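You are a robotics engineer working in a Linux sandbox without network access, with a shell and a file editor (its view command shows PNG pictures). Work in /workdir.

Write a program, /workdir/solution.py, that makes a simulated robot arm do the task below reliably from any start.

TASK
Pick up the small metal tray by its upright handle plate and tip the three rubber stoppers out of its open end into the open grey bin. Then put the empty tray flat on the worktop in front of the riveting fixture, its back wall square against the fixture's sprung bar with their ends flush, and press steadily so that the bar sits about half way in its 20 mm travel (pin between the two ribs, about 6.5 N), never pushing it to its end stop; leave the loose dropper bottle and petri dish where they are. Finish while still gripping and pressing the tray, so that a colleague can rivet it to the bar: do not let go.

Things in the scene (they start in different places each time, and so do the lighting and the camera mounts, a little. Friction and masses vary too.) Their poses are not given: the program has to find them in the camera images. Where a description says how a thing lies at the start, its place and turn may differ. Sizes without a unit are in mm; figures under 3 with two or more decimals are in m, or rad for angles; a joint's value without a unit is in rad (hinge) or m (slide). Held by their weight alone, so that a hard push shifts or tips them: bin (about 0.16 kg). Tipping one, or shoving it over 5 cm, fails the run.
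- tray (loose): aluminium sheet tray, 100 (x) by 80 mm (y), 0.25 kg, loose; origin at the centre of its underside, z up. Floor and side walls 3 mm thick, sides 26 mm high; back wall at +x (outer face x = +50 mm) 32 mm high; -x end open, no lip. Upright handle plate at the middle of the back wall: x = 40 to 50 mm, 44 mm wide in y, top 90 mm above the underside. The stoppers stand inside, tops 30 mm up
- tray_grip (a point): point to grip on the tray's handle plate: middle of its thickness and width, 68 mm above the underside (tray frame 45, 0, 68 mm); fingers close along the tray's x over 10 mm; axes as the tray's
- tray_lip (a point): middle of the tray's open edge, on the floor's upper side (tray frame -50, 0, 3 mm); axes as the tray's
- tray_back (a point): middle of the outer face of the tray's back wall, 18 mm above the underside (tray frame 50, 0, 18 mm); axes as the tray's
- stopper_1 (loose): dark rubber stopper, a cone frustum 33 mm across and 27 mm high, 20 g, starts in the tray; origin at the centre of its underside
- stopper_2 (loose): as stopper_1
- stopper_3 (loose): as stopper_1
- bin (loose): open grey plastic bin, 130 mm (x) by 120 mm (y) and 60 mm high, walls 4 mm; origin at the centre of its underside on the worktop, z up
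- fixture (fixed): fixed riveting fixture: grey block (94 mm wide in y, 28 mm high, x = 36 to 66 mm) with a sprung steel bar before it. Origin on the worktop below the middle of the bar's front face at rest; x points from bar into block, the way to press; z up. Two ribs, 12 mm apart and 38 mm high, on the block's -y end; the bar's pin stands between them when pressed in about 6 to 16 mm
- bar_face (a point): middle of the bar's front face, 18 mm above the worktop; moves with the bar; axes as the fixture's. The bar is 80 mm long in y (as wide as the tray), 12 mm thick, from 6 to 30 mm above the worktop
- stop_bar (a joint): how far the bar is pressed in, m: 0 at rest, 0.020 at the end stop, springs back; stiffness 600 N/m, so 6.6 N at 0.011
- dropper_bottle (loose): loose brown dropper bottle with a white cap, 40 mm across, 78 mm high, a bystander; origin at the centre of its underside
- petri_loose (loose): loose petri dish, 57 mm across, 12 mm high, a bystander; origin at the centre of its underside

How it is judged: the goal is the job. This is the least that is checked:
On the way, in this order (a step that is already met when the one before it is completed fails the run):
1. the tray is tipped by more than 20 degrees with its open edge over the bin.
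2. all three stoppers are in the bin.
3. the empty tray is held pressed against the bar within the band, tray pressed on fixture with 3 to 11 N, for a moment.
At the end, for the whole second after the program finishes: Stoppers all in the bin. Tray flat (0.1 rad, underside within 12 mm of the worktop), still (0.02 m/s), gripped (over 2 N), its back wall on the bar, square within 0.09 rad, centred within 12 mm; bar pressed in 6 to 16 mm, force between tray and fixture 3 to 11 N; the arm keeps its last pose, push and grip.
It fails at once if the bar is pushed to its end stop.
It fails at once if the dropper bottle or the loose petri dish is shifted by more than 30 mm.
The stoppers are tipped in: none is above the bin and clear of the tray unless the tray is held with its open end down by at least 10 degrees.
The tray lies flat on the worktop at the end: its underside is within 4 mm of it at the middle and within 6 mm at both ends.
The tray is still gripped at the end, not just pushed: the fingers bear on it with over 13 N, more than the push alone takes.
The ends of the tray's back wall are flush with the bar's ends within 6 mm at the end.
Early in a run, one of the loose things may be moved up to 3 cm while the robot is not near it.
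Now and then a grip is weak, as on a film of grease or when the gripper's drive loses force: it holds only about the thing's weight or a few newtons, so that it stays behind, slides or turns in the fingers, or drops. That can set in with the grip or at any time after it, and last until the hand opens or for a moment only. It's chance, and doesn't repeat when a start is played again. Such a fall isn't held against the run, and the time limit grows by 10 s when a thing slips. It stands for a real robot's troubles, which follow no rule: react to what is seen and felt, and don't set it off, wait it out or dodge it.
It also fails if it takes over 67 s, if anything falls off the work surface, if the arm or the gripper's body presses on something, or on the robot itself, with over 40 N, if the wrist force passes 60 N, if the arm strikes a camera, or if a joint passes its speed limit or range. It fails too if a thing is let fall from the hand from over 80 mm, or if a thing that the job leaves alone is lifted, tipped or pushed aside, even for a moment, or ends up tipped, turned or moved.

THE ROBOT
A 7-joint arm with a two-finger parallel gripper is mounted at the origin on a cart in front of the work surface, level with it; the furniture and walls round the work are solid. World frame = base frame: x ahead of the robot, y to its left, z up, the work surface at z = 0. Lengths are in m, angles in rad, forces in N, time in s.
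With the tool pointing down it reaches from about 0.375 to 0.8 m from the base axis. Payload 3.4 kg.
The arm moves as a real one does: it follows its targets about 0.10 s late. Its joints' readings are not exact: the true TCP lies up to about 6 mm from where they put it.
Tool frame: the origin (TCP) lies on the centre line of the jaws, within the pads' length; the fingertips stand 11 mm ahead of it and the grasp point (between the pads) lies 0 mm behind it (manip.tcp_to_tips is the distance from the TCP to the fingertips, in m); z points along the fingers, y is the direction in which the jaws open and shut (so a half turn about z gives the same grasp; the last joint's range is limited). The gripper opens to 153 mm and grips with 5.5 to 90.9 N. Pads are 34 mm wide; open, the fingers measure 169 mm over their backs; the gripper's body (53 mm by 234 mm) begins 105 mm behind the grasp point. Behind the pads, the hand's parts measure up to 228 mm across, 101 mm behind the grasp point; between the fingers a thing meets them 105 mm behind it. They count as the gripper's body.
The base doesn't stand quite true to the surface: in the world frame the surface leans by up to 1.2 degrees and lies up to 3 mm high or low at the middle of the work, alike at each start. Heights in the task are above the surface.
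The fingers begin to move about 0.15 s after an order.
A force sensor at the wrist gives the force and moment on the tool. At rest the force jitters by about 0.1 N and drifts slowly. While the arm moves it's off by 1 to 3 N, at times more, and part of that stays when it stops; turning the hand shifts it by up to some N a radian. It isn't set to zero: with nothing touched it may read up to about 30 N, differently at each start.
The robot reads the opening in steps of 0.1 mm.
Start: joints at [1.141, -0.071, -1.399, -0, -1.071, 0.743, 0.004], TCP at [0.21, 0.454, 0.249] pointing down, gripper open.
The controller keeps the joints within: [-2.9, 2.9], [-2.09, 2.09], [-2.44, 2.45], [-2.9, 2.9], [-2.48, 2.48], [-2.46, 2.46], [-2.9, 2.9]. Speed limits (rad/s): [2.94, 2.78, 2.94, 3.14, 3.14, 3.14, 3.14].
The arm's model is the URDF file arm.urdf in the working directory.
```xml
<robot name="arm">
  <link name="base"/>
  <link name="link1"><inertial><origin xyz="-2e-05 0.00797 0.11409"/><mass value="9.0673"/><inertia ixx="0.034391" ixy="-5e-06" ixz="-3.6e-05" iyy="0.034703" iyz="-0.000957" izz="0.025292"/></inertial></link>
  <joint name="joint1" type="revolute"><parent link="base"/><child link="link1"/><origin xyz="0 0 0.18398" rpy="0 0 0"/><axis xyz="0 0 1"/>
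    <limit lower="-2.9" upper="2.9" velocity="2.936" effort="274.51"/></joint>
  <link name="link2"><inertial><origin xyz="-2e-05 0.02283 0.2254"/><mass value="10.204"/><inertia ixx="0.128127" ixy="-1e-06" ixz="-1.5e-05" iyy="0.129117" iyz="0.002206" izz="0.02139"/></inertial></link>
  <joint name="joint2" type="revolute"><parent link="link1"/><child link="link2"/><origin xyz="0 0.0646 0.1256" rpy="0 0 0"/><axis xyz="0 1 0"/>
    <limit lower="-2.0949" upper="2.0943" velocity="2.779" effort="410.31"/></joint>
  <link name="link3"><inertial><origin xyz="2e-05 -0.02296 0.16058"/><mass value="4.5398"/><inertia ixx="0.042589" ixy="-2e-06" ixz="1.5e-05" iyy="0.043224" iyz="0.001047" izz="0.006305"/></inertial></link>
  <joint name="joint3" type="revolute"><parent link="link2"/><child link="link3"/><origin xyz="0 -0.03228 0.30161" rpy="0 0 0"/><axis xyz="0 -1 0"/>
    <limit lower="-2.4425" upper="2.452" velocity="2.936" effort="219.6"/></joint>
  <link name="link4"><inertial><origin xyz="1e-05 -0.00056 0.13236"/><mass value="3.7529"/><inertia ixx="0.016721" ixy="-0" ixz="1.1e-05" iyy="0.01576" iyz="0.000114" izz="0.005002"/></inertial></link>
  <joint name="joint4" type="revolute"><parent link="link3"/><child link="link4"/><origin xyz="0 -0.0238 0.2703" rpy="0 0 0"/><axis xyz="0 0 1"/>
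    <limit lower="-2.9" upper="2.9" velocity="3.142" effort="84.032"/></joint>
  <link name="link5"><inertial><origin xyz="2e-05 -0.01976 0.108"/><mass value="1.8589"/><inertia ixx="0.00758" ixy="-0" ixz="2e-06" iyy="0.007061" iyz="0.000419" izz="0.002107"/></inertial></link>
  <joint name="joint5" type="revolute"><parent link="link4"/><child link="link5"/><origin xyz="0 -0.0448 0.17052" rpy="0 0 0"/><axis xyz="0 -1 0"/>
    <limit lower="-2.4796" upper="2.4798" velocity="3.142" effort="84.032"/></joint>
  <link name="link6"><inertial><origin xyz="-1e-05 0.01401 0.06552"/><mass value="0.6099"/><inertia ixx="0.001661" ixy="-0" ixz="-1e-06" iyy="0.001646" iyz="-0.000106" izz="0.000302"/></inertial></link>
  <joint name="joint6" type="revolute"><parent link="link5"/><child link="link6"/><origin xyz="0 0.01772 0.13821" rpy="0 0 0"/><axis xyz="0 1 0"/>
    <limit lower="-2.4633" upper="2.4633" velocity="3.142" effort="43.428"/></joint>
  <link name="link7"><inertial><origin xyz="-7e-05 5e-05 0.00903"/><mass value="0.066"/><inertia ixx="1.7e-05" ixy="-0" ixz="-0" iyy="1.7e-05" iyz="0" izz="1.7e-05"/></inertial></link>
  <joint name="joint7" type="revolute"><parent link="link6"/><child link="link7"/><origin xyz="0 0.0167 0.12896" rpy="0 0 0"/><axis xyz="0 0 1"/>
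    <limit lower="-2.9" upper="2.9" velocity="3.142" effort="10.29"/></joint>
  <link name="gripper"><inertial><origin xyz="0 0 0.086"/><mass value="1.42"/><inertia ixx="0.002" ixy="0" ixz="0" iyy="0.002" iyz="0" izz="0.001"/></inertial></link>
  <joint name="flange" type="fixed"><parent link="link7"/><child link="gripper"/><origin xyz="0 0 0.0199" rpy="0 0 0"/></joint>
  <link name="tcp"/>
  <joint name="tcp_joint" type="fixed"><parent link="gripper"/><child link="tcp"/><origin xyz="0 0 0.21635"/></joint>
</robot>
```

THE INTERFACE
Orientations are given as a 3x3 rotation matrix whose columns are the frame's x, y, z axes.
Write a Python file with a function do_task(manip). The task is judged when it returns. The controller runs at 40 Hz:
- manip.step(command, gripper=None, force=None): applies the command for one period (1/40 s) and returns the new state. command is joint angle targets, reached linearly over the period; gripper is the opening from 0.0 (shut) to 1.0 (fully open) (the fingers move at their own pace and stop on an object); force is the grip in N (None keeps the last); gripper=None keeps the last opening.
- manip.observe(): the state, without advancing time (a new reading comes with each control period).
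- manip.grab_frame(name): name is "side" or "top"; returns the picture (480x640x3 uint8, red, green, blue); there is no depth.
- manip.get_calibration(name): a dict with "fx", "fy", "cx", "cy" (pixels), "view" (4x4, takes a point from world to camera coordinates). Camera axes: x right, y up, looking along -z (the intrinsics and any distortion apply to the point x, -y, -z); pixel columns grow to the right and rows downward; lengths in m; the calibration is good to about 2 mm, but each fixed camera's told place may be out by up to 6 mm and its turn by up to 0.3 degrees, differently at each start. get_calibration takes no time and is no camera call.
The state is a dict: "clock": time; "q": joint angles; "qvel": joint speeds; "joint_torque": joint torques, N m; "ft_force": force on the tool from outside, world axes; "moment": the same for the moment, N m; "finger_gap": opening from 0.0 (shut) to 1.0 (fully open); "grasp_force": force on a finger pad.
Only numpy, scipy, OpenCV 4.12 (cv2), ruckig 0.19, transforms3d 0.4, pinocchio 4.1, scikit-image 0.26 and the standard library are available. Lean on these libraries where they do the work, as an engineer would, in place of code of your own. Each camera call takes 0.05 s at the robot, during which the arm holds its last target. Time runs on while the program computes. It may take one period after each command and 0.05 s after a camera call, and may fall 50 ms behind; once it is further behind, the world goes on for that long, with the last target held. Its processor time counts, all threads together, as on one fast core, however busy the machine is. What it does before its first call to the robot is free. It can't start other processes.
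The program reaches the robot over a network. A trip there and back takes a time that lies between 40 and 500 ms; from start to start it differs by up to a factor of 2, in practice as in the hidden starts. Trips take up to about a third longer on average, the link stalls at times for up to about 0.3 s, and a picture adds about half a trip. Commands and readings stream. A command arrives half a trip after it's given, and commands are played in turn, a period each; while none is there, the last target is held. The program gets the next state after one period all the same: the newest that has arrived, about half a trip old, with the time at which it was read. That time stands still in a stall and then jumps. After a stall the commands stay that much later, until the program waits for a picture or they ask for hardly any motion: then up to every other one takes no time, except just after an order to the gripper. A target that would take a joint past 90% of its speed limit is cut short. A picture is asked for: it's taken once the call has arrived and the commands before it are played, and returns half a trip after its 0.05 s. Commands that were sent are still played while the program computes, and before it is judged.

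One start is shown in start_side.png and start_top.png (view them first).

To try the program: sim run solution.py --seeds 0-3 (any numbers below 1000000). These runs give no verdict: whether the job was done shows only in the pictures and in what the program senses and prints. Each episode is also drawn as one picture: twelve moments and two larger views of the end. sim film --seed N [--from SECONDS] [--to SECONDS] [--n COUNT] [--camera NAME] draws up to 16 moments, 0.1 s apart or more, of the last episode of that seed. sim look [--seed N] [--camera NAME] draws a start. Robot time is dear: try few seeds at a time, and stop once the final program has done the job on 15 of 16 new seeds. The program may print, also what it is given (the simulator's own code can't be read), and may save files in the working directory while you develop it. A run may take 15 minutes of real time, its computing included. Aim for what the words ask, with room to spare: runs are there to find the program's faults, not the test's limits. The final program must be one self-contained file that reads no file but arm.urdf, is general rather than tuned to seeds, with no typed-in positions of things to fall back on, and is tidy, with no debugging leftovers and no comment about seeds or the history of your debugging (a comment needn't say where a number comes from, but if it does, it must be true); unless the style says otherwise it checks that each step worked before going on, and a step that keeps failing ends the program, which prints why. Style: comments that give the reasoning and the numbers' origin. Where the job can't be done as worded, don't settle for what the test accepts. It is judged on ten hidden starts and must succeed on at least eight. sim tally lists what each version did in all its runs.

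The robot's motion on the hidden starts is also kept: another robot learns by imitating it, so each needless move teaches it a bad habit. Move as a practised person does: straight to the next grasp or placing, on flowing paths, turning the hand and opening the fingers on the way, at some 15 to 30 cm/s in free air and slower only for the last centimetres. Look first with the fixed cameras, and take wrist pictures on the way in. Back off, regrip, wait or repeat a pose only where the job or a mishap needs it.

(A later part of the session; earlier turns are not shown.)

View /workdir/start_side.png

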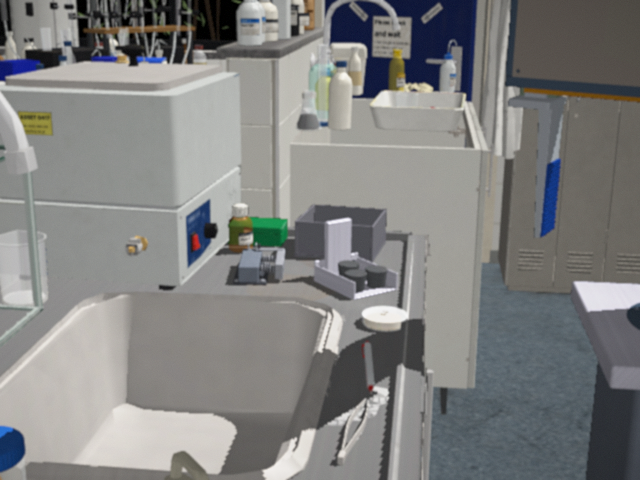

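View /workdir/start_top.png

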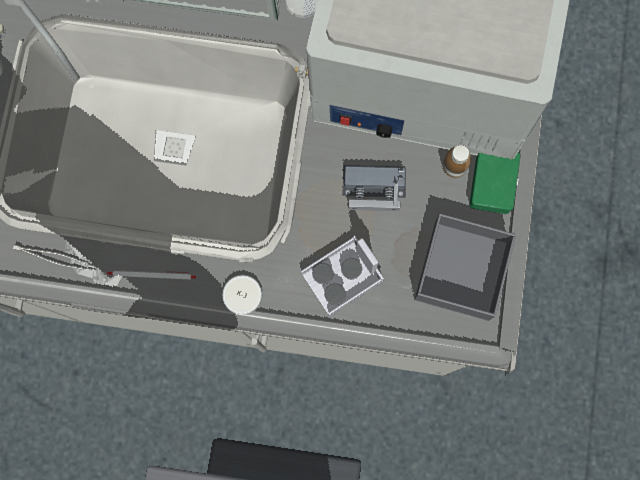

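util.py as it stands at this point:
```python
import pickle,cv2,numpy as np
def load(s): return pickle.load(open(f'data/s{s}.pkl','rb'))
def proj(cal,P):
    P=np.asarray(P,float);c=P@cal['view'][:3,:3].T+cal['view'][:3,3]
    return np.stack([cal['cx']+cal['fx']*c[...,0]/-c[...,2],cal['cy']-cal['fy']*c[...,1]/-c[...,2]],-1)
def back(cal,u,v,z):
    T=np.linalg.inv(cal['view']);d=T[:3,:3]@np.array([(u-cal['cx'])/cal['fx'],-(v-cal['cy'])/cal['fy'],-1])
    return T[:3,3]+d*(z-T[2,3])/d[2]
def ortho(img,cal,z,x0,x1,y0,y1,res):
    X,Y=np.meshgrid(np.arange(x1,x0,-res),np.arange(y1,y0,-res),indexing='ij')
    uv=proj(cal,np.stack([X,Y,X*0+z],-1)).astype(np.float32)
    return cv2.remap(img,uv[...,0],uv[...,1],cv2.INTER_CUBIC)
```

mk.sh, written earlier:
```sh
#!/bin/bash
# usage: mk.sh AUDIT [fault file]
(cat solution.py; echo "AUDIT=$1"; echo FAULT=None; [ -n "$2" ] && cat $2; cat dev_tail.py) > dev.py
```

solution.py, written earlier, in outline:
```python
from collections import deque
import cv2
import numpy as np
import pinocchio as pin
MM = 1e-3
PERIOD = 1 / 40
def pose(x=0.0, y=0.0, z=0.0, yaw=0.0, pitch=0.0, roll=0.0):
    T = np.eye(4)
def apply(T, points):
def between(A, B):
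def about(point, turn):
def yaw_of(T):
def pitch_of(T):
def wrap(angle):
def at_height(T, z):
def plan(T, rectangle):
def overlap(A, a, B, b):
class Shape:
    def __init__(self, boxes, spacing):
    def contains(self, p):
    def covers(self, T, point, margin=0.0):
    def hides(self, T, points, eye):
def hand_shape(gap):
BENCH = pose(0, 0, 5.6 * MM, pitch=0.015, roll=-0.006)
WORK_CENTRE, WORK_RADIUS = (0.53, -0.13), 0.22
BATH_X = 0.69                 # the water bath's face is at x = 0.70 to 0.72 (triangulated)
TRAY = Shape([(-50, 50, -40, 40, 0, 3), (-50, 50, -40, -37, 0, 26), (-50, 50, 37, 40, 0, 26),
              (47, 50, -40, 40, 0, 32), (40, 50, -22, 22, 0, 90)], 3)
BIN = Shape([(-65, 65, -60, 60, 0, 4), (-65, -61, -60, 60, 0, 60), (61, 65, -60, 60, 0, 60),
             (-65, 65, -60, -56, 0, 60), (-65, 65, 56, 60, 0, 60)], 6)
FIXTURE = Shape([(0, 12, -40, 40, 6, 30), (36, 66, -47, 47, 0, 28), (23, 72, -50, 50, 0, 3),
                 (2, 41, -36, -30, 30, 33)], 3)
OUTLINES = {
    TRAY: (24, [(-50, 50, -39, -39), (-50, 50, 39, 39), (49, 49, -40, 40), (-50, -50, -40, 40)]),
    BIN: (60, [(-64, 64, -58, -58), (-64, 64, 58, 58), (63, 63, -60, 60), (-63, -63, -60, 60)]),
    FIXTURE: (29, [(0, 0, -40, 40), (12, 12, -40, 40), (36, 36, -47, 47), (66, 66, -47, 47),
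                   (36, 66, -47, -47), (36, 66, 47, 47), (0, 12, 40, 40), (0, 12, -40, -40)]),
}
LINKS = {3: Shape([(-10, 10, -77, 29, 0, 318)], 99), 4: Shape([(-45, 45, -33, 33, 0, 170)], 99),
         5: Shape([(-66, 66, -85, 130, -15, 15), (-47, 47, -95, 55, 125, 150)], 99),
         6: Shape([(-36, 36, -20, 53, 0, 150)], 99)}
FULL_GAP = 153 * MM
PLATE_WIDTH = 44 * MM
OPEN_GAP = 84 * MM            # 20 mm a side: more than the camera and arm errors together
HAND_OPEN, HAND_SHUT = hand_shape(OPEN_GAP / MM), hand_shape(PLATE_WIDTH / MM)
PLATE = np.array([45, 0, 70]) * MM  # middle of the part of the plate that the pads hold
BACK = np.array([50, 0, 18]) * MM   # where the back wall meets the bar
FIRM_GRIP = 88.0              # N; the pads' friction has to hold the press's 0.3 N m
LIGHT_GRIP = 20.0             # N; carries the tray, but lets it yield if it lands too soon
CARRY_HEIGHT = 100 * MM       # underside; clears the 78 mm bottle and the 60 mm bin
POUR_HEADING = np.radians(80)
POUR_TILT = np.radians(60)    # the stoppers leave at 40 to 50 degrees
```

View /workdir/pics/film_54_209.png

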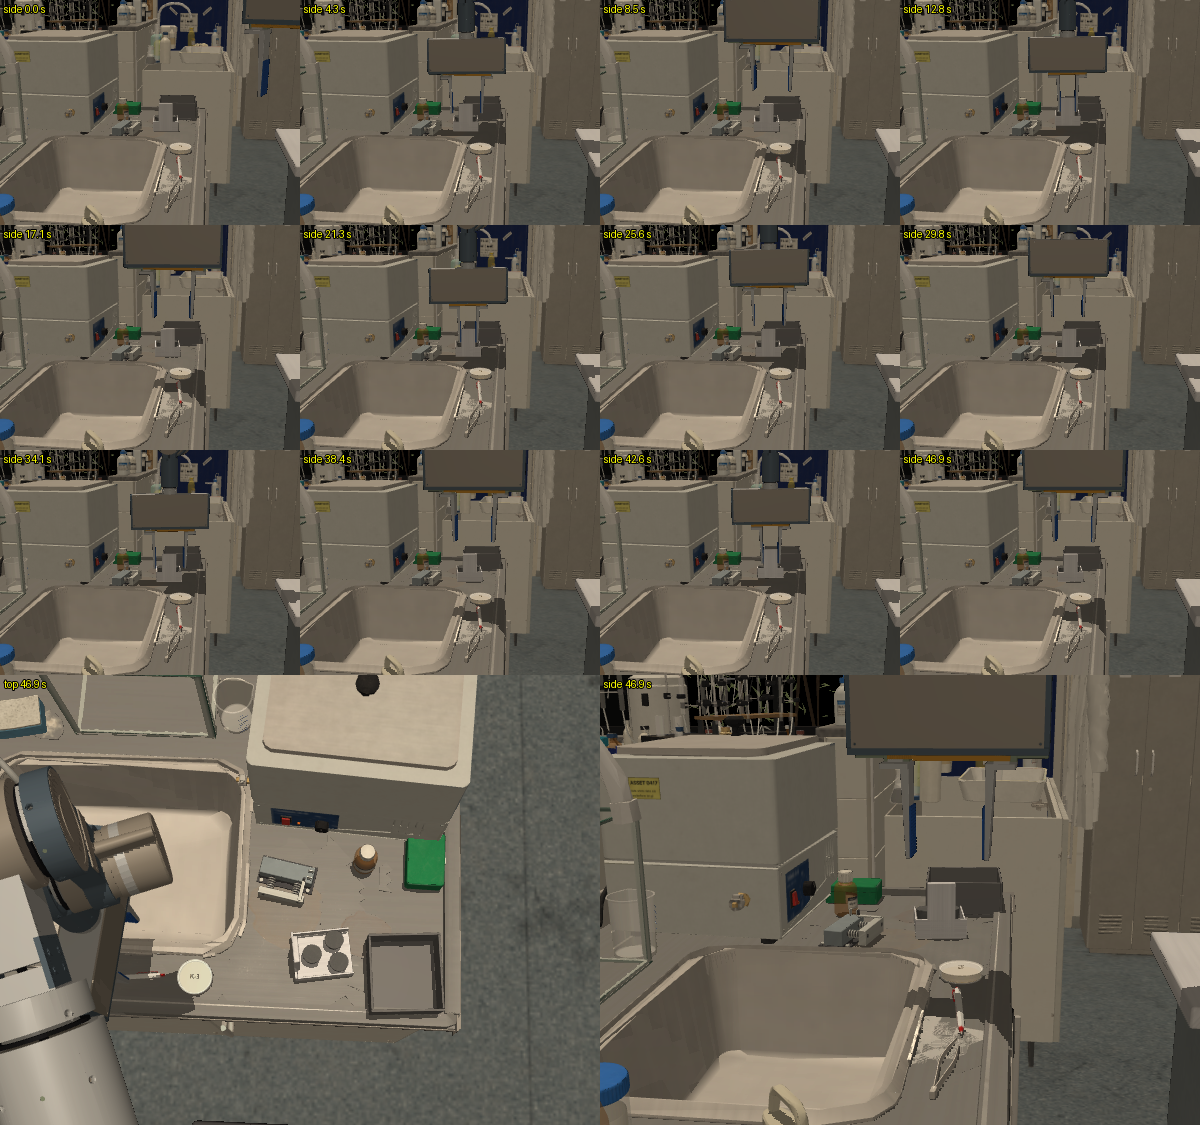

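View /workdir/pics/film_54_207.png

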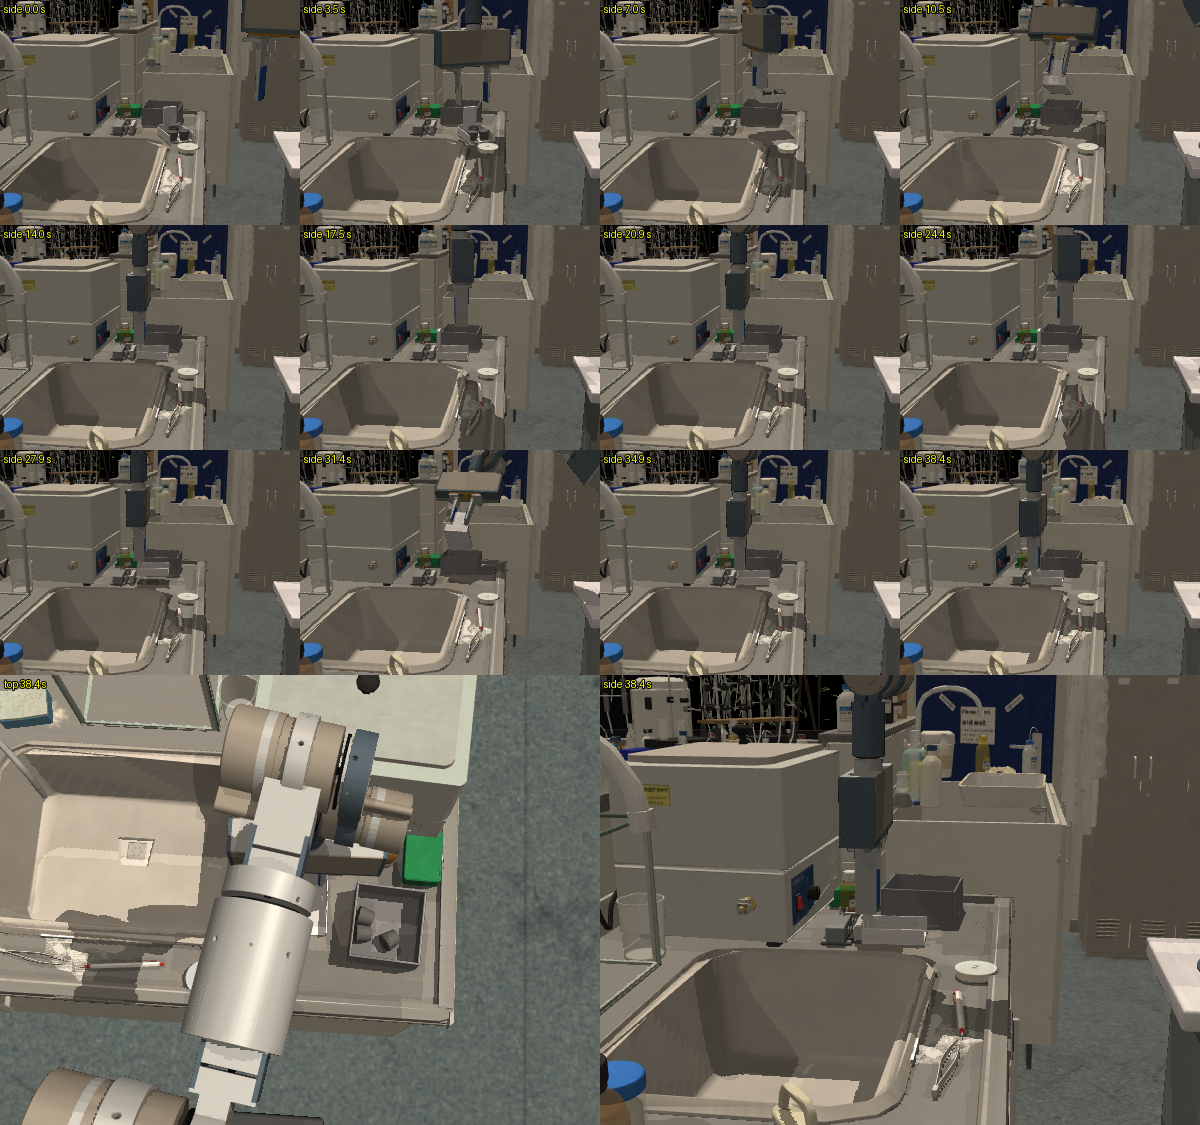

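```bash
cd /workdir && LIMIT=15 ./mk.sh 0; sim run dev.py --seeds 209; sim film --seed 207 --from 14 --to 33 --n 16 --camera top; cat t15.py show.py
```

```text
seed 209: ran (16.38 s, 0.86 s of it while the program computed)
  peaks (forces smoothed over 0.04 s; joint_speed as a share of its limit): {'wrist_N': 12.95, 'joint_speed': 0.29}
  printed:
     0.26 survey 0.589 [ 0.499 -0.14 ] 1.662 [ 0.469 -0.284] [ 0.578 -0.06 ] -0.193
     0.26 stray? 0.655 [ 0.634 -0.196] False -0.174
     0.26 stoppers 3 0 [] [0.9, 0.9, 0.84, 0.66]
     3.55 hand 0.502 [-4.505 -0.     0.25 ] [-4.505 -0.     0.25 ]
     3.55 moved? 0.591 0.592 [-1.073  3.759]
     3.55 bin 0.565 [ 0.469 -0.283] -3.095
     5.65 hand 0.567 [0.44  0.    2.097] [-4.065 -0.     2.347]
     5.65 held 0.518 0.646 [-1.367 -0.135 -3.682] -0.296 -0.296 yaw 0.001
    Trying again: the tray has slipped in the fingers.
     8.99 bin 0.671 [ 0.454 -0.275] -3.08
     8.99 survey 0.593 [ 0.496 -0.139] 1.669 [ 0.454 -0.275] [ 0.578 -0.06 ] -0.193
     8.99 stray? 0.658 [ 0.634 -0.2  ] False -0.207
     8.99 stoppers 3 0 [] [0.91, 0.88, 0.78, 0.66]
    10.97 hand 0.505 [-0.769 -0.     0.061] [-5.274 -0.     0.311]
    10.97 moved? 0.555 0.558 [-1.125  3.294]
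    10.97 bin 0.57 [ 0.455 -0.272] -3.064
    13.07 hand 0.542 [ 0.741 -0.     1.761] [-4.533 -0.     2.072]
    13.07 held 0.527 0.62 [-1.165 -0.333 -3.964] -0.298 -0.297 yaw 0.001
    Trying again: the tray has slipped in the fingers.
    Stopping dev time limit
    15.02 finished False
    runs/r1799223144871785952.pkl
seed 209 drawn, picture: /workdir/pics/film_55_209.png
1 run
picture: /workdir/pics/part_1_207.png
# replay the standing-tray look on saved pictures, with a deliberately wrong y prior
from show import *
import solution,glob,t1,sys,time
from t5 import M as MM_
solution.LOG=lambda *a:None
np.set_printoptions(precision=1)
for f in sorted(glob.glob('runs/*.pkl'))[-int(sys.argv[1]):]:
    log,pics,L=pickle.load(open(f,'rb'));print(f,[np.round(a[1:4],1) for a in L if str(a[0]).startswith('AUD')])
    j=Job(MM_({'top':pics[0][1],'top_cal':pics[0][2],'side':pics[1][1],'side_cal':pics[1][2]}));j.survey()
    for i in range(2,len(pics)-1):
        if pics[i][0]=='side' and pics[i+1][0]=='top' and pics[i+1][3]['clock']-pics[i][3]['clock']<.3:
            st=pics[i+1][3];H=A.hand(st['q'])
            if H[2,3]>.09:continue
            j.look=lambda *n:[View(pics[k][1],pics[k][2],j.side_shift*(pics[k][0]=='side')) for k in(i,i+1)];r=[]
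            for y0 in(-5,0,5):
                j.arm.state=st;j.arm.q=st['q'];j.offset=np.array([0,y0*MM,0]);j.y_doubt=4.5*MM;j.grip=np.linalg.inv(pose(.045,0,H[2,3]));o=[]
                solution.LOG=lambda *a:o.append(a) if a[0]=='sideways' else None
                try:t,_=j.see_standing_tray()
                except Mishap as m:r.append(str(m));continue
                q=sorted(o[0][1])[::-1];alt=[a for a in q if abs(a[1]-q[0][1])>3]
                r.append(f"off {j.offset[1]*1e3:.1f} wall {o[0][2]:.1f} lat {apply(between(j.fixture,t),BACK)[1]*1e3:.1f} margin {q[0][0]-alt[0][0] if alt else 9:.2f}")
            solution.LOG=lambda *a:None;print(i,' | '.join(r))
import sys,pickle
from solution import *
np.set_printoptions(precision=2,suppress=True,linewidth=200)
class M:
    def observe(s):return dict(q=np.zeros(7),ft_force=np.zeros(3),moment=np.zeros(3))
A=Arm(M())
def trace(log,t0,t1,k=3):
    for i,(q,g,f,s) in enumerate(log):
        if t0<=s['clock']<=t1 and i%k==0:print(round(s['clock'],2),A.hand(q)[:3,3]*1e3,A.hand(s['q'])[:3,3]*1e3,round(pitch_of(A.hand(s['q'])),3),s['ft_force'],(s['moment']*100).round(0),round(s['finger_gap']*153,1),f,round(s['grasp_force'],1))
def sheet(pics,idx,half=80,k=3,cols=4):
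    out=[]
    for i in idx:
        n,im,cal,st=pics[i];v=View(im,cal);H=A.hand(st['q']);o=np.clip((v.project(apply(H,[-.02,0,-.02]))-half).astype(int),0,[640-2*half,480-2*half])
        c=cv2.resize(im[o[1]:o[1]+2*half,o[0]:o[0]+2*half],None,fx=k,fy=k,interpolation=cv2.INTER_CUBIC);c=(255*(c/255)**.7).astype(np.uint8)[...,::-1].copy()
        cv2.putText(c,f"{i} {st['clock']:.1f}",(5,20),0,.7,(0,255,255),2);out.append(c)
    while len(out)%cols:out.append(out[0]*0)
    cv2.imwrite('m.png',np.vstack([np.hstack(out[i:i+cols]) for i in range(0,len(out),cols)]))
```

```bash
cd /workdir && cat > t20.py <<'E'
from show import *
log,pics,L=pickle.load(open('runs/r1799223144871785952.pkl','rb'))
print([(i,p[0],round(p[3]['clock'],1)) for i,p in enumerate(pics)])
sheet(pics,[2,3,7],half=60,k=4,cols=3)
trace(log,3.6,6.2,3)
E
OMP_NUM_THREADS=1 python t20.py
```

View /workdir/m.png

View /workdir/pics/part_1_207.png

```text
[(0, 'top', 0.1), (1, 'side', 0.3), (2, 'side', 3.5), (3, 'side', 5.7), (4, 'top', 8.8), (5, 'side', 9.0), (6, 'side', 11.0), (7, 'side', 13.1)]
3.7 [494.52 -94.95 115.98] [494.   -94.13 116.47] 0.0 [-3.86 -0.77 -9.86] [15. 33. -9.] 84.0 88.0 0.0
3.77 [494.89 -94.95 114.96] [494.1  -94.15 116.49] 0.0 [-3.9  -0.78 -9.85] [ 15.  33. -10.] 84.0 88.0 0.0
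3.85 [496.03 -94.95 110.9 ] [494.31 -94.19 116.42] 0.0 [-3.98 -0.65 -9.74] [15. 35. -9.] 84.0 88.0 0.0
3.92 [497.57 -94.95 103.3 ] [494.74 -94.25 115.57] 0.0 [-4.42 -0.48 -9.54] [15. 39. -9.] 84.0 88.0 0.0
4.0 [498.68 -94.95  93.83] [496.91 -94.61 112.54] 0.001 [-3.94 -0.62 -8.47] [14. 33. -7.] 84.0 88.0 0.0
4.08 [499.01 -94.95  84.46] [499.37 -94.97 105.7 ] 0.002 [-3.64 -0.89 -8.49] [13. 30. -9.] 84.0 88.0 0.0
4.15 [499.02 -94.95  75.56] [499.94 -94.95  95.44] 0.001 [-3.27 -0.17 -9.79] [14. 29. -9.] 84.0 88.0 0.0
4.22 [499.02 -94.96  67.75] [498.74 -94.73  84.26] -0.0 [ -3.69   0.13 -10.49] [14. 33. -9.] 84.0 88.0 0.0
4.3 [499.02 -94.96  62.5 ] [497.46 -94.58  74.23] -0.001 [ -3.75  -0.53 -10.49] [14. 34. -9.] 84.0 88.0 0.0
4.38 [499.02 -94.96  60.21] [496.94 -94.55  66.27] -0.001 [ -3.88  -0.51 -10.05] [14. 32. -9.] 84.0 88.0 0.0
4.45 [499.02 -94.96  59.76] [496.92 -94.59  61.08] -0.001 [ -4.03  -0.94 -10.93] [14. 33. -9.] 84.0 88.0 0.0
4.53 [499.02 -94.96  59.76] [497.4  -94.67  59.02] -0.001 [ -4.05  -0.82 -10.38] [14. 35. -8.] 84.0 88.0 0.0
4.6 [499.02 -94.96  59.76] [498.25 -94.83  59.07] -0.001 [-4.07 -0.65 -9.85] [15. 33. -9.] 84.0 88.0 0.0
4.67 [499.02 -94.96  59.76] [498.83 -94.93  59.47] -0.0 [-3.89 -0.84 -9.83] [14. 32. -9.] 83.7 88.0 0.0
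4.75 [499.02 -94.96  59.76] [499.22 -95.01  59.85] 0.0 [-3.84 -0.52 -9.6 ] [14. 32. -8.] 73.5 88.0 0.0
4.83 [499.02 -94.96  59.76] [499.32 -95.03  60.  ] 0.0 [-3.87 -0.52 -9.73] [15. 33. -9.] 58.2 88.0 0.0
4.9 [499.02 -94.96  59.76] [499.65 -95.04  60.06] 0.0 [ -5.65  -1.96 -11.47] [ -4.  78. -14.] 43.5 88.0 88.2
4.97 [499.02 -94.96  59.92] [499.67 -95.03  60.06] 0.0 [ -4.14  -0.4  -11.31] [ 16.  46. -12.] 43.3 88.0 88.0
5.05 [499.02 -94.96  62.26] [499.67 -95.03  60.06] 0.0 [ -4.08  -0.38 -11.35] [ 16.  46. -11.] 43.3 88.0 88.0
5.12 [499.02 -94.95  69.34] [499.67 -95.04  60.08] 0.0 [ -4.23  -0.94 -12.21] [  5.  48. -11.] 43.3 88.0 88.0
5.2 [499.01 -94.95  79.16] [498.79 -94.88  61.34] -0.0 [ -2.98  -0.65 -14.2 ] [21. 28. -8.] 43.3 88.0 88.0
5.28 [499.02 -94.96  86.71] [496.81 -94.58  66.79] -0.001 [ -4.75   0.03 -13.99] [23. 45. -9.] 43.3 88.0 88.0
5.35 [499.02 -94.96  89.48] [497.41 -94.78  76.77] -0.001 [ -5.05  -0.54 -12.79] [23. 45. -9.] 43.3 88.0 88.0
5.42 [499.02 -94.96  89.74] [500.67 -95.46  87.17] 0.001 [ -3.61  -0.73 -11.36] [20. 32. -8.] 43.3 88.0 88.0
5.5 [499.02 -94.96  89.74] [503.23 -95.96  92.9 ] 0.003 [ -3.66  -1.28 -11.01] [18. 23. -8.] 43.3 88.0 88.0
5.71 [499.02 -94.96  89.71] [498.75 -95.13  89.86] -0.0 [ -4.48  -0.43 -13.25] [21. 38. -9.] 43.3 8.0 88.0
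5.8 [499.02 -94.96  89.2 ] [498.02 -94.93  88.95] -0.001 [ -3.95  -0.99 -13.27] [18. 37. -9.] 43.9 8.0 8.0
5.88 [499.02 -94.96  87.46] [498.01 -94.85  88.88] -0.001 [ -3.95  -0.88 -13.44] [22. 33. -9.] 43.9 8.0 8.0
5.95 [499.02 -94.96  84.22] [498.01 -94.78  88.86] -0.001 [ -3.98  -0.59 -13.28] [26. 33. -9.] 43.9 8.0 8.0
6.03 [499.02 -94.96  79.99] [497.93 -94.73  88.52] -0.001 [ -4.25  -0.7  -12.64] [21. 35. -9.] 43.9 8.0 8.0
6.1 [499.02 -94.96  75.49] [498.45 -94.8   86.9 ] -0.0 [ -4.09  -1.18 -12.25] [16. 32. -9.] 43.9 8.0 8.0
6.17 [499.02 -94.96  70.99] [499.01 -94.87  83.51] -0.0 [ -3.69  -0.86 -12.11] [16. 29. -9.] 43.9 8.0 8.0
```

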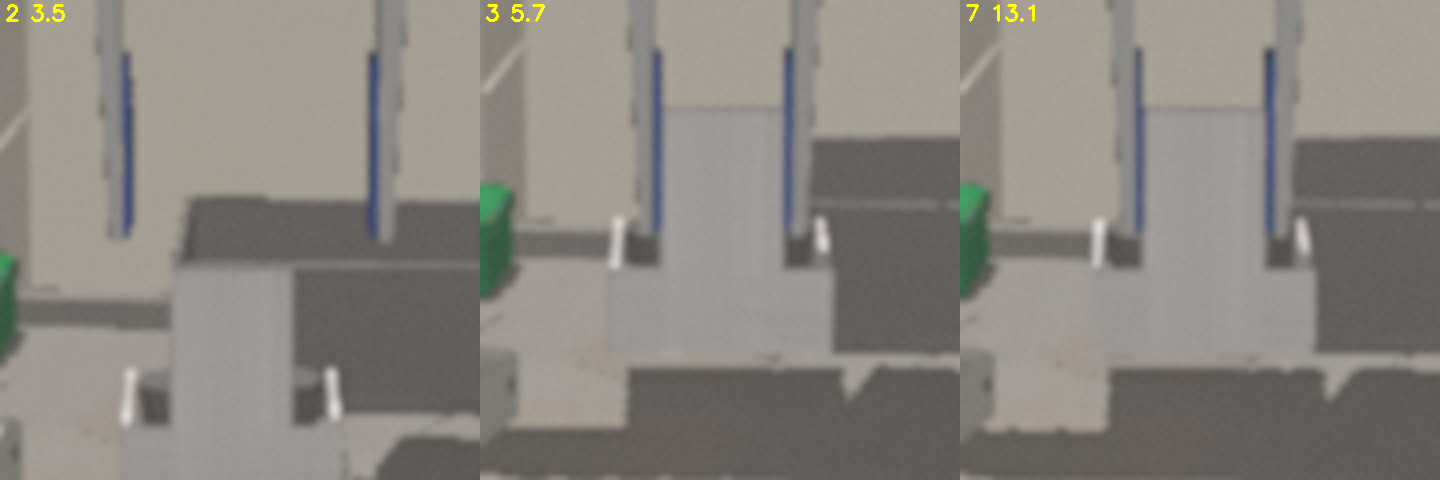

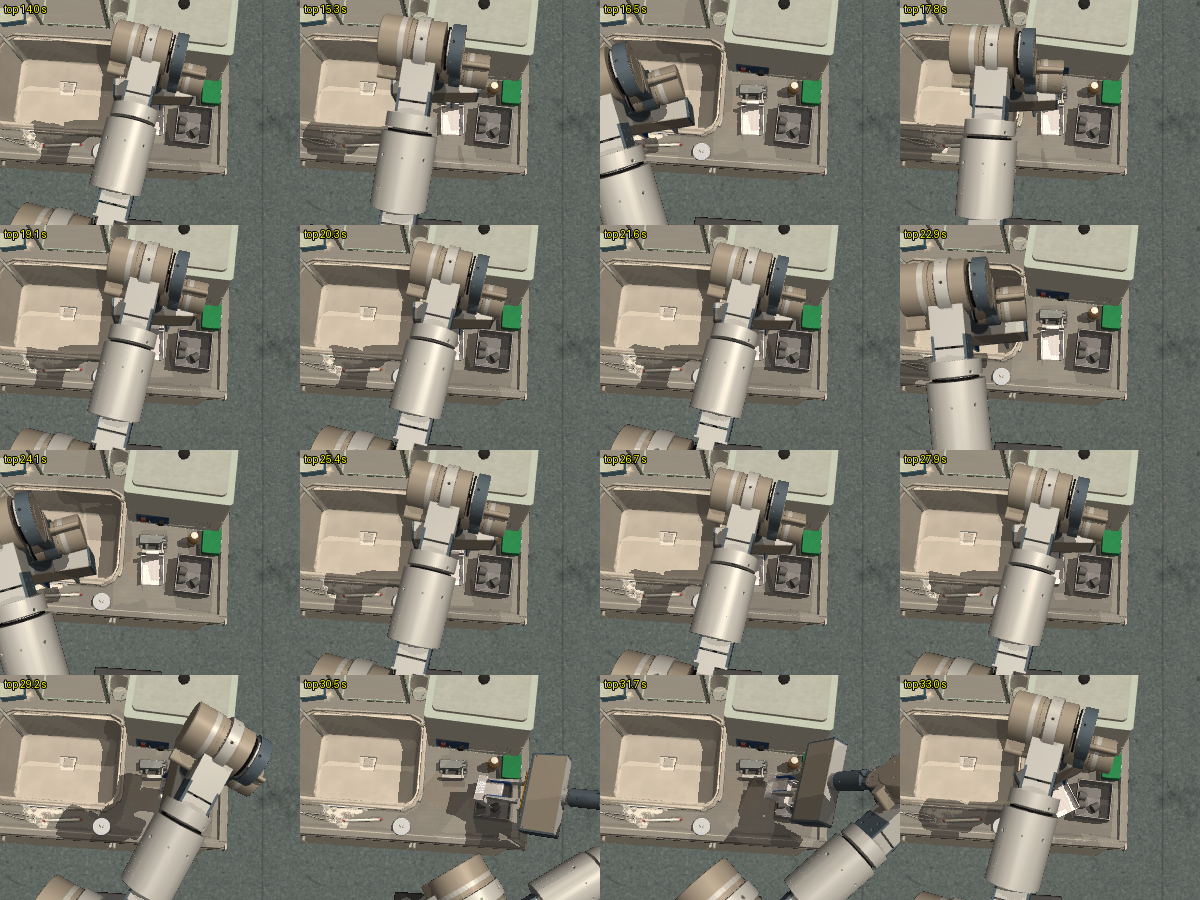

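```bash
cd /workdir && cat t5.py | head -20; cat > t21.py <<'E'
from show import *
import solution,glob
from t5 import M as MM_
def load(f):
    log,pics,L=pickle.load(open(f,'rb'))
    j=Job(MM_({'top':pics[0][1],'top_cal':pics[0][2],'side':pics[1][1],'side_cal':pics[1][2]}));j.survey();return j,log,pics,L
if __name__=='__main__':
    j,log,pics,L=load('runs/r1799223144871785952.pkl')
    i=3;v=View(pics[i][1],pics[i][2],j.side_shift);j.arm.state=pics[i][3];j.offset=np.array([-4.5,0,.25])*MM;j.grip=j.choose_grip()
    hand=j.see_hand(HAND_SHUT,[v]);ex=hand@j.grip
    opt=dict(shift_mm=(4,1.5,3),turn=(0,.04,.04),pivot=PLATE,screens=[(HAND_SHUT,hand)])
    out=[]
    for p in(0,-.15,-.3):
        T,q,_=fit(TRAY,ex@about(PLATE,pose(pitch=p)),[v],**opt);pts=apply(T,TRAY.points)
        seen=~(TRAY.hides(T,pts,v.eye)|HAND_SHUT.hides(hand,pts,v.eye));print(p,q,pitch_of(T),seen.sum(),between(ex,T)[:3,3]*1e3)
        o=(v.project(apply(ex,[.03,0,.035]))-45).astype(int);k=6
        c=cv2.resize(pics[i][1][o[1]:o[1]+90,o[0]:o[0]+90],None,fx=k,fy=k,interpolation=cv2.INTER_CUBIC)[...,::-1].copy()
        for u in (v.project(pts[seen])-o+.5)*k:cv2.circle(c,tuple(u.astype(int)),1,(0,0,255),-1)
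        out.append(c)
    cv2.imwrite('m.png',np.hstack(out))
E
OMP_NUM_THREADS=1 python t21.py; ls runs | wc -l
```

View /workdir/m.png

```text
import solution
from solution import *
from util import load
import time,glob,re
np.set_printoptions(precision=3,suppress=True,linewidth=200)
solution.LOG=lambda *a:print(*[np.round(x,3) if isinstance(x,(float,np.floating,np.ndarray)) else x for x in a],end=' | ')
class M:
    def __init__(s,d):s.d=d
    def observe(s):return dict(q=np.array([1.141, -0.071, -1.399, -0, -1.071, 0.743, 0.004]),ft_force=np.zeros(3),moment=np.zeros(3))
    def step(s,*a,**k):return s.observe()
    def grab_frame(s,n):return s.d[n]
    def get_calibration(s,n):return s.d[n+'_cal']
if __name__=='__main__':
  for s in sorted(int(re.findall(r'\d+',f)[0]) for f in glob.glob('data/s*.pkl')):
    j=Job(M(load(s)));t=time.time();print(s,end=' ');j.survey();print(round(time.time()-t,2))
0 0.5124860405921936 0.0030003015925573165 254 [ 0.83  -0.387 -0.87 ]
-0.15 0.5017211437225342 -0.18190367740523072 170 [ 12.234  -0.478 -10.786]
-0.3 0.6043007373809814 -0.30011824245720636 190 [ 26.539  -0.956 -12.959]
19
```

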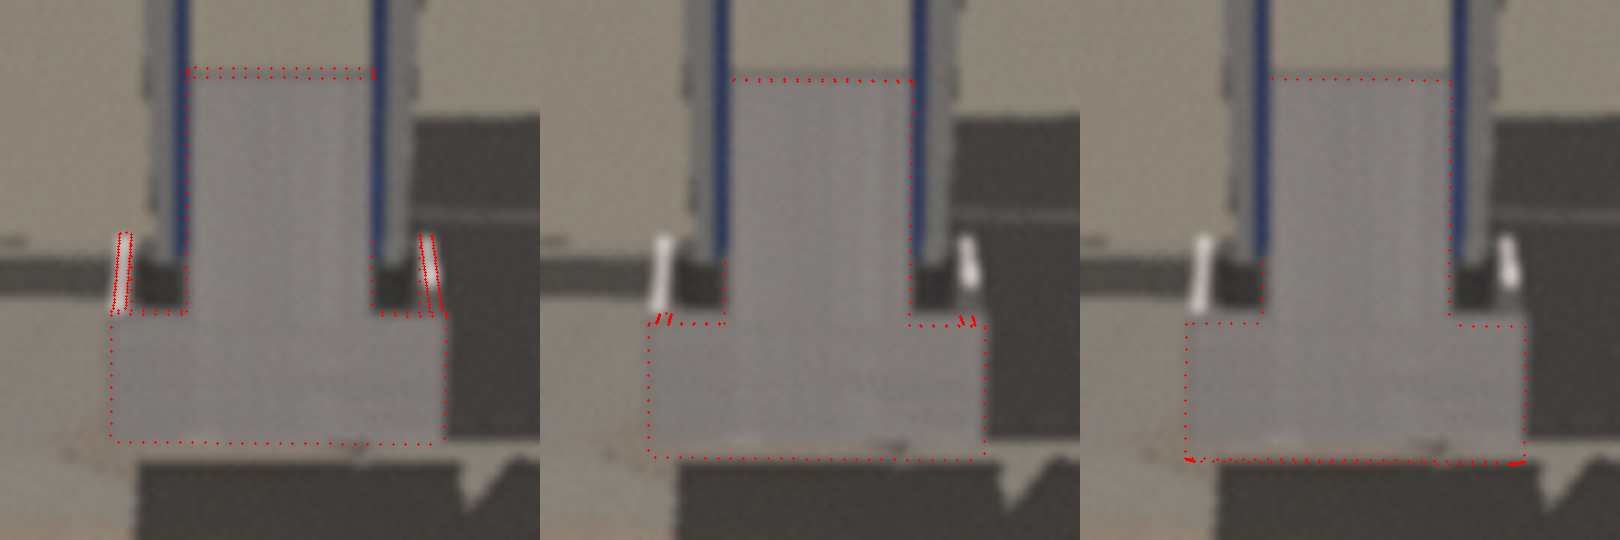

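```bash
cd /workdir && cat > t22.py <<'E'
from t21 import *
from util import load as uload
import re
def explained(shape,T,views,screens):
    total=0
    for view in views:
        points=apply(T,shape.points)
        seen=~np.any([s.hides(where,points,view.eye) for s,where in [(shape,T),*screens]],0)
        if not seen.any():continue
        uv=view.project(points[seen]);tangent=view.project(points[seen]+MM*shape.tangents[seen]@T[:3,:3].T)-uv
        length=np.linalg.norm(tangent,axis=1)+1e-9;tangent/=length[:,None]
        e=view.edge_table(uv,tangent,tangent[:,::-1]*[-1,1],3)[:,6]
        d=np.linalg.norm(uv[:,None]-uv,axis=2);crowd=(np.exp(-d**2/2/1.2**2)*length).sum(1)
        total+=((e-CHANCE)*length/crowd).sum()
    return total
def comp(ex,views,screens,slips):
    opt=dict(shift_mm=(4,1.5,3),turn=(0,.04,.04),pivot=PLATE,screens=screens)
    T,q,_=fit(TRAY,ex,views,**opt);e=explained(TRAY,T,views,screens)
    F=[fit(TRAY,S,views,passes=1,**opt) for S in slips];o=max(F,key=lambda f:f[1]);E=[explained(TRAY,f[0],views,screens) for f in F]
    k=int(np.argmax(E))
    return f"mean {q:.2f} vs {o[1]:.2f} | ev {e:5.1f} vs {max(E):5.1f} ({pitch_of(between(ex,F[k][0])):.2f}) ratio {max(E)/max(e,1):.2f}"
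def slips(ex):
    hang=-.45-pitch_of(ex)
    return [ex@about(PLATE,pose(pitch=hang*k)) for k in(.33,.67,1)]+[pose(z=-d*MM)@ex for d in(14,28)]
if __name__=='__main__':
  for f in sorted(glob.glob('runs/*.pkl')):
    j,log,pics,L=load(f);held=[a for a in L if a[0]=='held']
    for i,p in enumerate(pics):
        st=p[3];H=A.hand(st['q'])
        if p[0]=='side' and abs(st['finger_gap']*153-44)<3 and .083<H[2,3]<.11 and abs(pitch_of(H))<.1:
            v=View(p[1],p[2],j.side_shift);j.arm.state=st;j.offset=np.zeros(3)
            hand=j.see_hand(HAND_SHUT,[v]);h=.06 if H[2,3]<.097 else .075
            r=[]
            for turn in(0,np.pi):
                ex=hand@np.linalg.inv(pose(.045,0,h,turn));r.append((fit(TRAY,ex,[v],(4,2,3))[1],turn,ex))
            ex=r[0][2] if r[0][0]>r[1][0]-.1 else r[1][2]
            print(f[-10:],i,f'yaw {np.degrees(yaw_of(ex)):5.0f}',comp(ex,[v],[(HAND_SHUT,hand)],slips(ex)))
  print('starts: level (false alarms) / seen as a slip from a raised pose (misses)')
  for s in sorted(int(re.findall(r'\d+',f)[0]) for f in glob.glob('data/s*.pkl')):
    d=uload(s);j=Job(MM_(d));j.survey();v=View(d['side'],d['side_cal'],j.side_shift);ex=j.tray;hand=ex@pose(.045,0,.06);sc=[(HAND_SHUT,hand)]
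    up=ex@about(PLATE,pose(pitch=.3))
    print(s,f'{np.degrees(yaw_of(ex)):5.0f}',comp(ex,[v],sc,slips(ex)),' || ',comp(up,[v],sc,[ex]))
E
OMP_NUM_THREADS=1 python t22.py
```

```text
924243.pkl 3 yaw   -81 mean 0.45 vs 0.40 | ev  21.7 vs  13.1 (-0.05) ratio 0.60
470208.pkl 3 yaw    70 mean 0.57 vs 0.45 | ev  27.6 vs  21.2 (-0.03) ratio 0.77
470208.pkl 11 yaw   -10 mean 0.47 vs 0.39 | ev  24.6 vs  16.2 (-0.02) ratio 0.66
470208.pkl 17 yaw   -10 mean 0.47 vs 0.39 | ev  24.8 vs  19.1 (-0.01) ratio 0.77
470208.pkl 23 yaw   -10 mean 0.48 vs 0.40 | ev  25.5 vs  19.2 (-0.01) ratio 0.75
296968.pkl 3 yaw     5 mean 0.51 vs 0.46 | ev  22.3 vs  20.5 (0.00) ratio 0.92
296968.pkl 10 yaw    -5 mean 0.46 vs 0.38 | ev  19.2 vs  15.5 (-0.02) ratio 0.81
296968.pkl 15 yaw    -4 mean 0.46 vs 0.39 | ev  20.5 vs  15.0 (-0.02) ratio 0.73
296968.pkl 20 yaw    -5 mean 0.47 vs 0.38 | ev  20.7 vs  16.5 (-0.02) ratio 0.80
296968.pkl 25 yaw    -4 mean 0.47 vs 0.39 | ev  20.3 vs  18.6 (-0.02) ratio 0.92
296968.pkl 30 yaw    -4 mean 0.47 vs 0.38 | ev  19.7 vs  16.9 (-0.02) ratio 0.86
861366.pkl 3 yaw    70 mean 0.56 vs 0.50 | ev  25.5 vs  25.9 (0.02) ratio 1.02
861366.pkl 10 yaw    -7 mean 0.47 vs 0.41 | ev  23.7 vs  21.4 (-0.00) ratio 0.90
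861366.pkl 15 yaw   -10 mean 0.46 vs 0.40 | ev  25.7 vs  18.7 (-0.00) ratio 0.73
861366.pkl 20 yaw    -9 mean 0.47 vs 0.41 | ev  26.4 vs  26.5 (-0.00) ratio 1.01
861366.pkl 25 yaw    -9 mean 0.46 vs 0.40 | ev  25.5 vs  20.8 (0.00) ratio 0.81
861366.pkl 30 yaw   -10 mean 0.48 vs 0.42 | ev  21.6 vs  19.9 (0.00) ratio 0.92
853951.pkl 3 yaw     5 mean 0.56 vs 0.50 | ev  24.5 vs  22.3 (0.01) ratio 0.91
321058.pkl 3 yaw    38 mean 0.49 vs 0.45 | ev  22.1 vs  19.9 (-0.02) ratio 0.90
987682.pkl 3 yaw    82 mean 0.55 vs 0.48 | ev  27.1 vs  25.3 (0.01) ratio 0.93
835784.pkl 6 yaw   163 mean 0.56 vs 0.49 | ev  29.1 vs  24.6 (-0.01) ratio 0.84
835784.pkl 12 yaw     3 mean 0.45 vs 0.37 | ev  12.0 vs  13.4 (0.04) ratio 1.12
362648.pkl 3 yaw   163 mean 0.55 vs 0.48 | ev  30.0 vs  24.7 (0.02) ratio 0.82
362648.pkl 7 yaw     5 mean 0.50 vs 0.45 | ev  18.9 vs  18.8 (0.02) ratio 1.00
091189.pkl 3 yaw  -103 mean 0.49 vs 0.44 | ev  30.7 vs  24.4 (-0.00) ratio 0.80
091189.pkl 20 yaw    -3 mean 0.60 vs 0.54 | ev  32.0 vs  32.2 (-0.00) ratio 1.00
105586.pkl 3 yaw   138 mean 0.47 vs 0.38 | ev  20.6 vs  20.6 (0.01) ratio 1.00
335480.pkl 3 yaw  -103 mean 0.49 vs 0.43 | ev  29.5 vs  24.3 (0.00) ratio 0.82
701049.pkl 3 yaw   -52 mean 0.43 vs 0.41 | ev  22.3 vs  21.2 (-0.12) ratio 0.95
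701049.pkl 7 yaw   -52 mean 0.43 vs 0.42 | ev  19.2 vs  15.5 (-0.01) ratio 0.81
862199.pkl 3 yaw   129 mean 0.52 vs 0.40 | ev  23.6 vs  17.9 (-0.01) ratio 0.76
862199.pkl 9 yaw     1 mean 0.54 vs 0.52 | ev  27.9 vs  27.6 (0.00) ratio 0.99
519197.pkl 3 yaw   -48 mean 0.45 vs 0.40 | ev  21.8 vs  23.2 (-0.00) ratio 1.07
519197.pkl 7 yaw   -43 mean 0.41 vs 0.36 | ev  17.5 vs  16.2 (-0.03) ratio 0.92
217781.pkl 3 yaw   -34 mean 0.57 vs 0.49 | ev  42.2 vs  41.6 (-0.02) ratio 0.99
554552.pkl 3 yaw    -5 mean 0.51 vs 0.46 | ev  25.0 vs  23.7 (-0.01) ratio 0.95
889197.pkl 3 yaw    70 mean 0.56 vs 0.49 | ev  25.6 vs  22.4 (-0.02) ratio 0.88
785952.pkl 3 yaw    95 mean 0.52 vs 0.62 | ev  18.4 vs  16.9 (-0.30) ratio 0.92
785952.pkl 7 yaw    96 mean 0.55 vs 0.62 | ev  19.2 vs  16.9 (-0.10) ratio 0.88
starts: level (false alarms) / seen as a slip from a raised pose (misses)
0   -61 mean 0.43 vs 0.39 | ev  14.6 vs  16.8 (-0.04) ratio 1.16  ||  mean 0.29 vs 0.43 | ev  -3.5 vs  18.5 (-0.29) ratio 18.46
1   -48 mean 0.45 vs 0.39 | ev  19.7 vs  16.4 (0.03) ratio 0.84  ||  mean 0.29 vs 0.44 | ev  -8.9 vs  20.5 (-0.29) ratio 20.51
2   -34 mean 0.51 vs 0.45 | ev  29.8 vs  32.6 (-0.00) ratio 1.09  ||  mean 0.25 vs 0.51 | ev  -6.1 vs  29.7 (-0.30) ratio 29.70
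3    -5 mean 0.61 vs 0.51 | ev  30.1 vs  28.0 (-0.01) ratio 0.93  ||  mean 0.22 vs 0.64 | ev -10.6 vs  31.0 (-0.30) ratio 31.01
4    70 mean 0.50 vs 0.49 | ev  17.5 vs  17.6 (0.01) ratio 1.00  ||  mean 0.48 vs 0.52 | ev  20.1 vs  17.6 (-0.30) ratio 0.88
5   -80 mean 0.52 vs 0.47 | ev  33.4 vs  21.0 (-0.15) ratio 0.63  ||  mean 0.43 vs 0.53 | ev   9.8 vs  34.0 (-0.33) ratio 3.48
6   -95 mean 0.46 vs 0.42 | ev  24.7 vs  18.4 (-0.02) ratio 0.75  ||  mean 0.34 vs 0.45 | ev   5.1 vs  25.2 (-0.24) ratio 4.92
7     6 mean 0.62 vs 0.58 | ev  31.1 vs  28.7 (-0.01) ratio 0.93  ||  mean 0.26 vs 0.62 | ev  -9.8 vs  31.1 (-0.29) ratio 31.14
8    69 mean 0.48 vs 0.45 | ev  15.7 vs  14.7 (-0.06) ratio 0.94  ||  mean 0.35 vs 0.47 | ev   5.5 vs  16.2 (-0.33) ratio 2.98
9    37 mean 0.43 vs 0.43 | ev  11.2 vs   8.8 (0.02) ratio 0.79  ||  mean 0.27 vs 0.40 | ev  -5.4 vs  10.4 (-0.30) ratio 10.37
10   -28 mean 0.50 vs 0.46 | ev  29.1 vs  27.5 (-0.00) ratio 0.94  ||  mean 0.37 vs 0.51 | ev  12.9 vs  25.7 (-0.29) ratio 1.99
11  -106 mean 0.49 vs 0.42 | ev  30.4 vs  24.5 (-0.03) ratio 0.81  ||  mean 0.26 vs 0.49 | ev  -6.2 vs  29.8 (-0.30) ratio 29.82
12    82 mean 0.56 vs 0.49 | ev  24.1 vs  24.1 (0.02) ratio 1.00  ||  mean 0.45 vs 0.55 | ev  18.0 vs  23.9 (-0.30) ratio 1.33
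13   163 mean 0.51 vs 0.49 | ev  14.6 vs  19.5 (0.00) ratio 1.34  ||  mean 0.25 vs 0.51 | ev  -6.1 vs  18.8 (-0.30) ratio 18.77
20   -92 mean 0.48 vs 0.45 | ev  29.8 vs  29.6 (-0.06) ratio 0.99  ||  mean 0.40 vs 0.49 | ev   6.5 vs  30.3 (-0.35) ratio 4.65
21  -170 mean 0.60 vs 0.57 | ev  32.4 vs  31.2 (0.00) ratio 0.96  ||  mean 0.28 vs 0.58 | ev  -6.0 vs  32.2 (-0.30) ratio 32.25
23   -21 mean 0.56 vs 0.48 | ev  37.3 vs  35.1 (-0.00) ratio 0.94  ||  mean 0.24 vs 0.56 | ev -10.9 vs  37.5 (-0.30) ratio 37.50
24   129 mean 0.49 vs 0.44 | ev  17.4 vs  16.8 (-0.05) ratio 0.96  ||  mean 0.37 vs 0.46 | ev   4.6 vs  17.4 (-0.33) ratio 3.76
25  -103 mean 0.51 vs 0.44 | ev  31.5 vs  26.1 (0.01) ratio 0.83  ||  mean 0.36 vs 0.51 | ev   0.2 vs  32.3 (-0.29) ratio 32.33
28   138 mean 0.46 vs 0.41 | ev  17.8 vs  15.1 (-0.08) ratio 0.85  ||  mean 0.30 vs 0.45 | ev  -1.9 vs  17.1 (-0.29) ratio 17.06
30   -52 mean 0.43 vs 0.41 | ev  22.6 vs  21.5 (0.02) ratio 0.95  ||  mean 0.23 vs 0.42 | ev  -6.5 vs  21.9 (-0.29) ratio 21.87
44     8 mean 0.51 vs 0.46 | ev  21.0 vs  17.0 (-0.01) ratio 0.81  ||  mean 0.22 vs 0.52 | ev -10.7 vs  19.9 (-0.29) ratio 19.93
52    -1 mean 0.64 vs 0.59 | ev  40.0 vs  37.9 (-0.01) ratio 0.95  ||  mean 0.50 vs 0.64 | ev  25.5 vs  40.4 (-0.30) ratio 1.59
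56    41 mean 0.50 vs 0.47 | ev  19.4 vs  17.8 (-0.01) ratio 0.92  ||  mean 0.44 vs 0.50 | ev  18.1 vs  19.4 (-0.31) ratio 1.07
```

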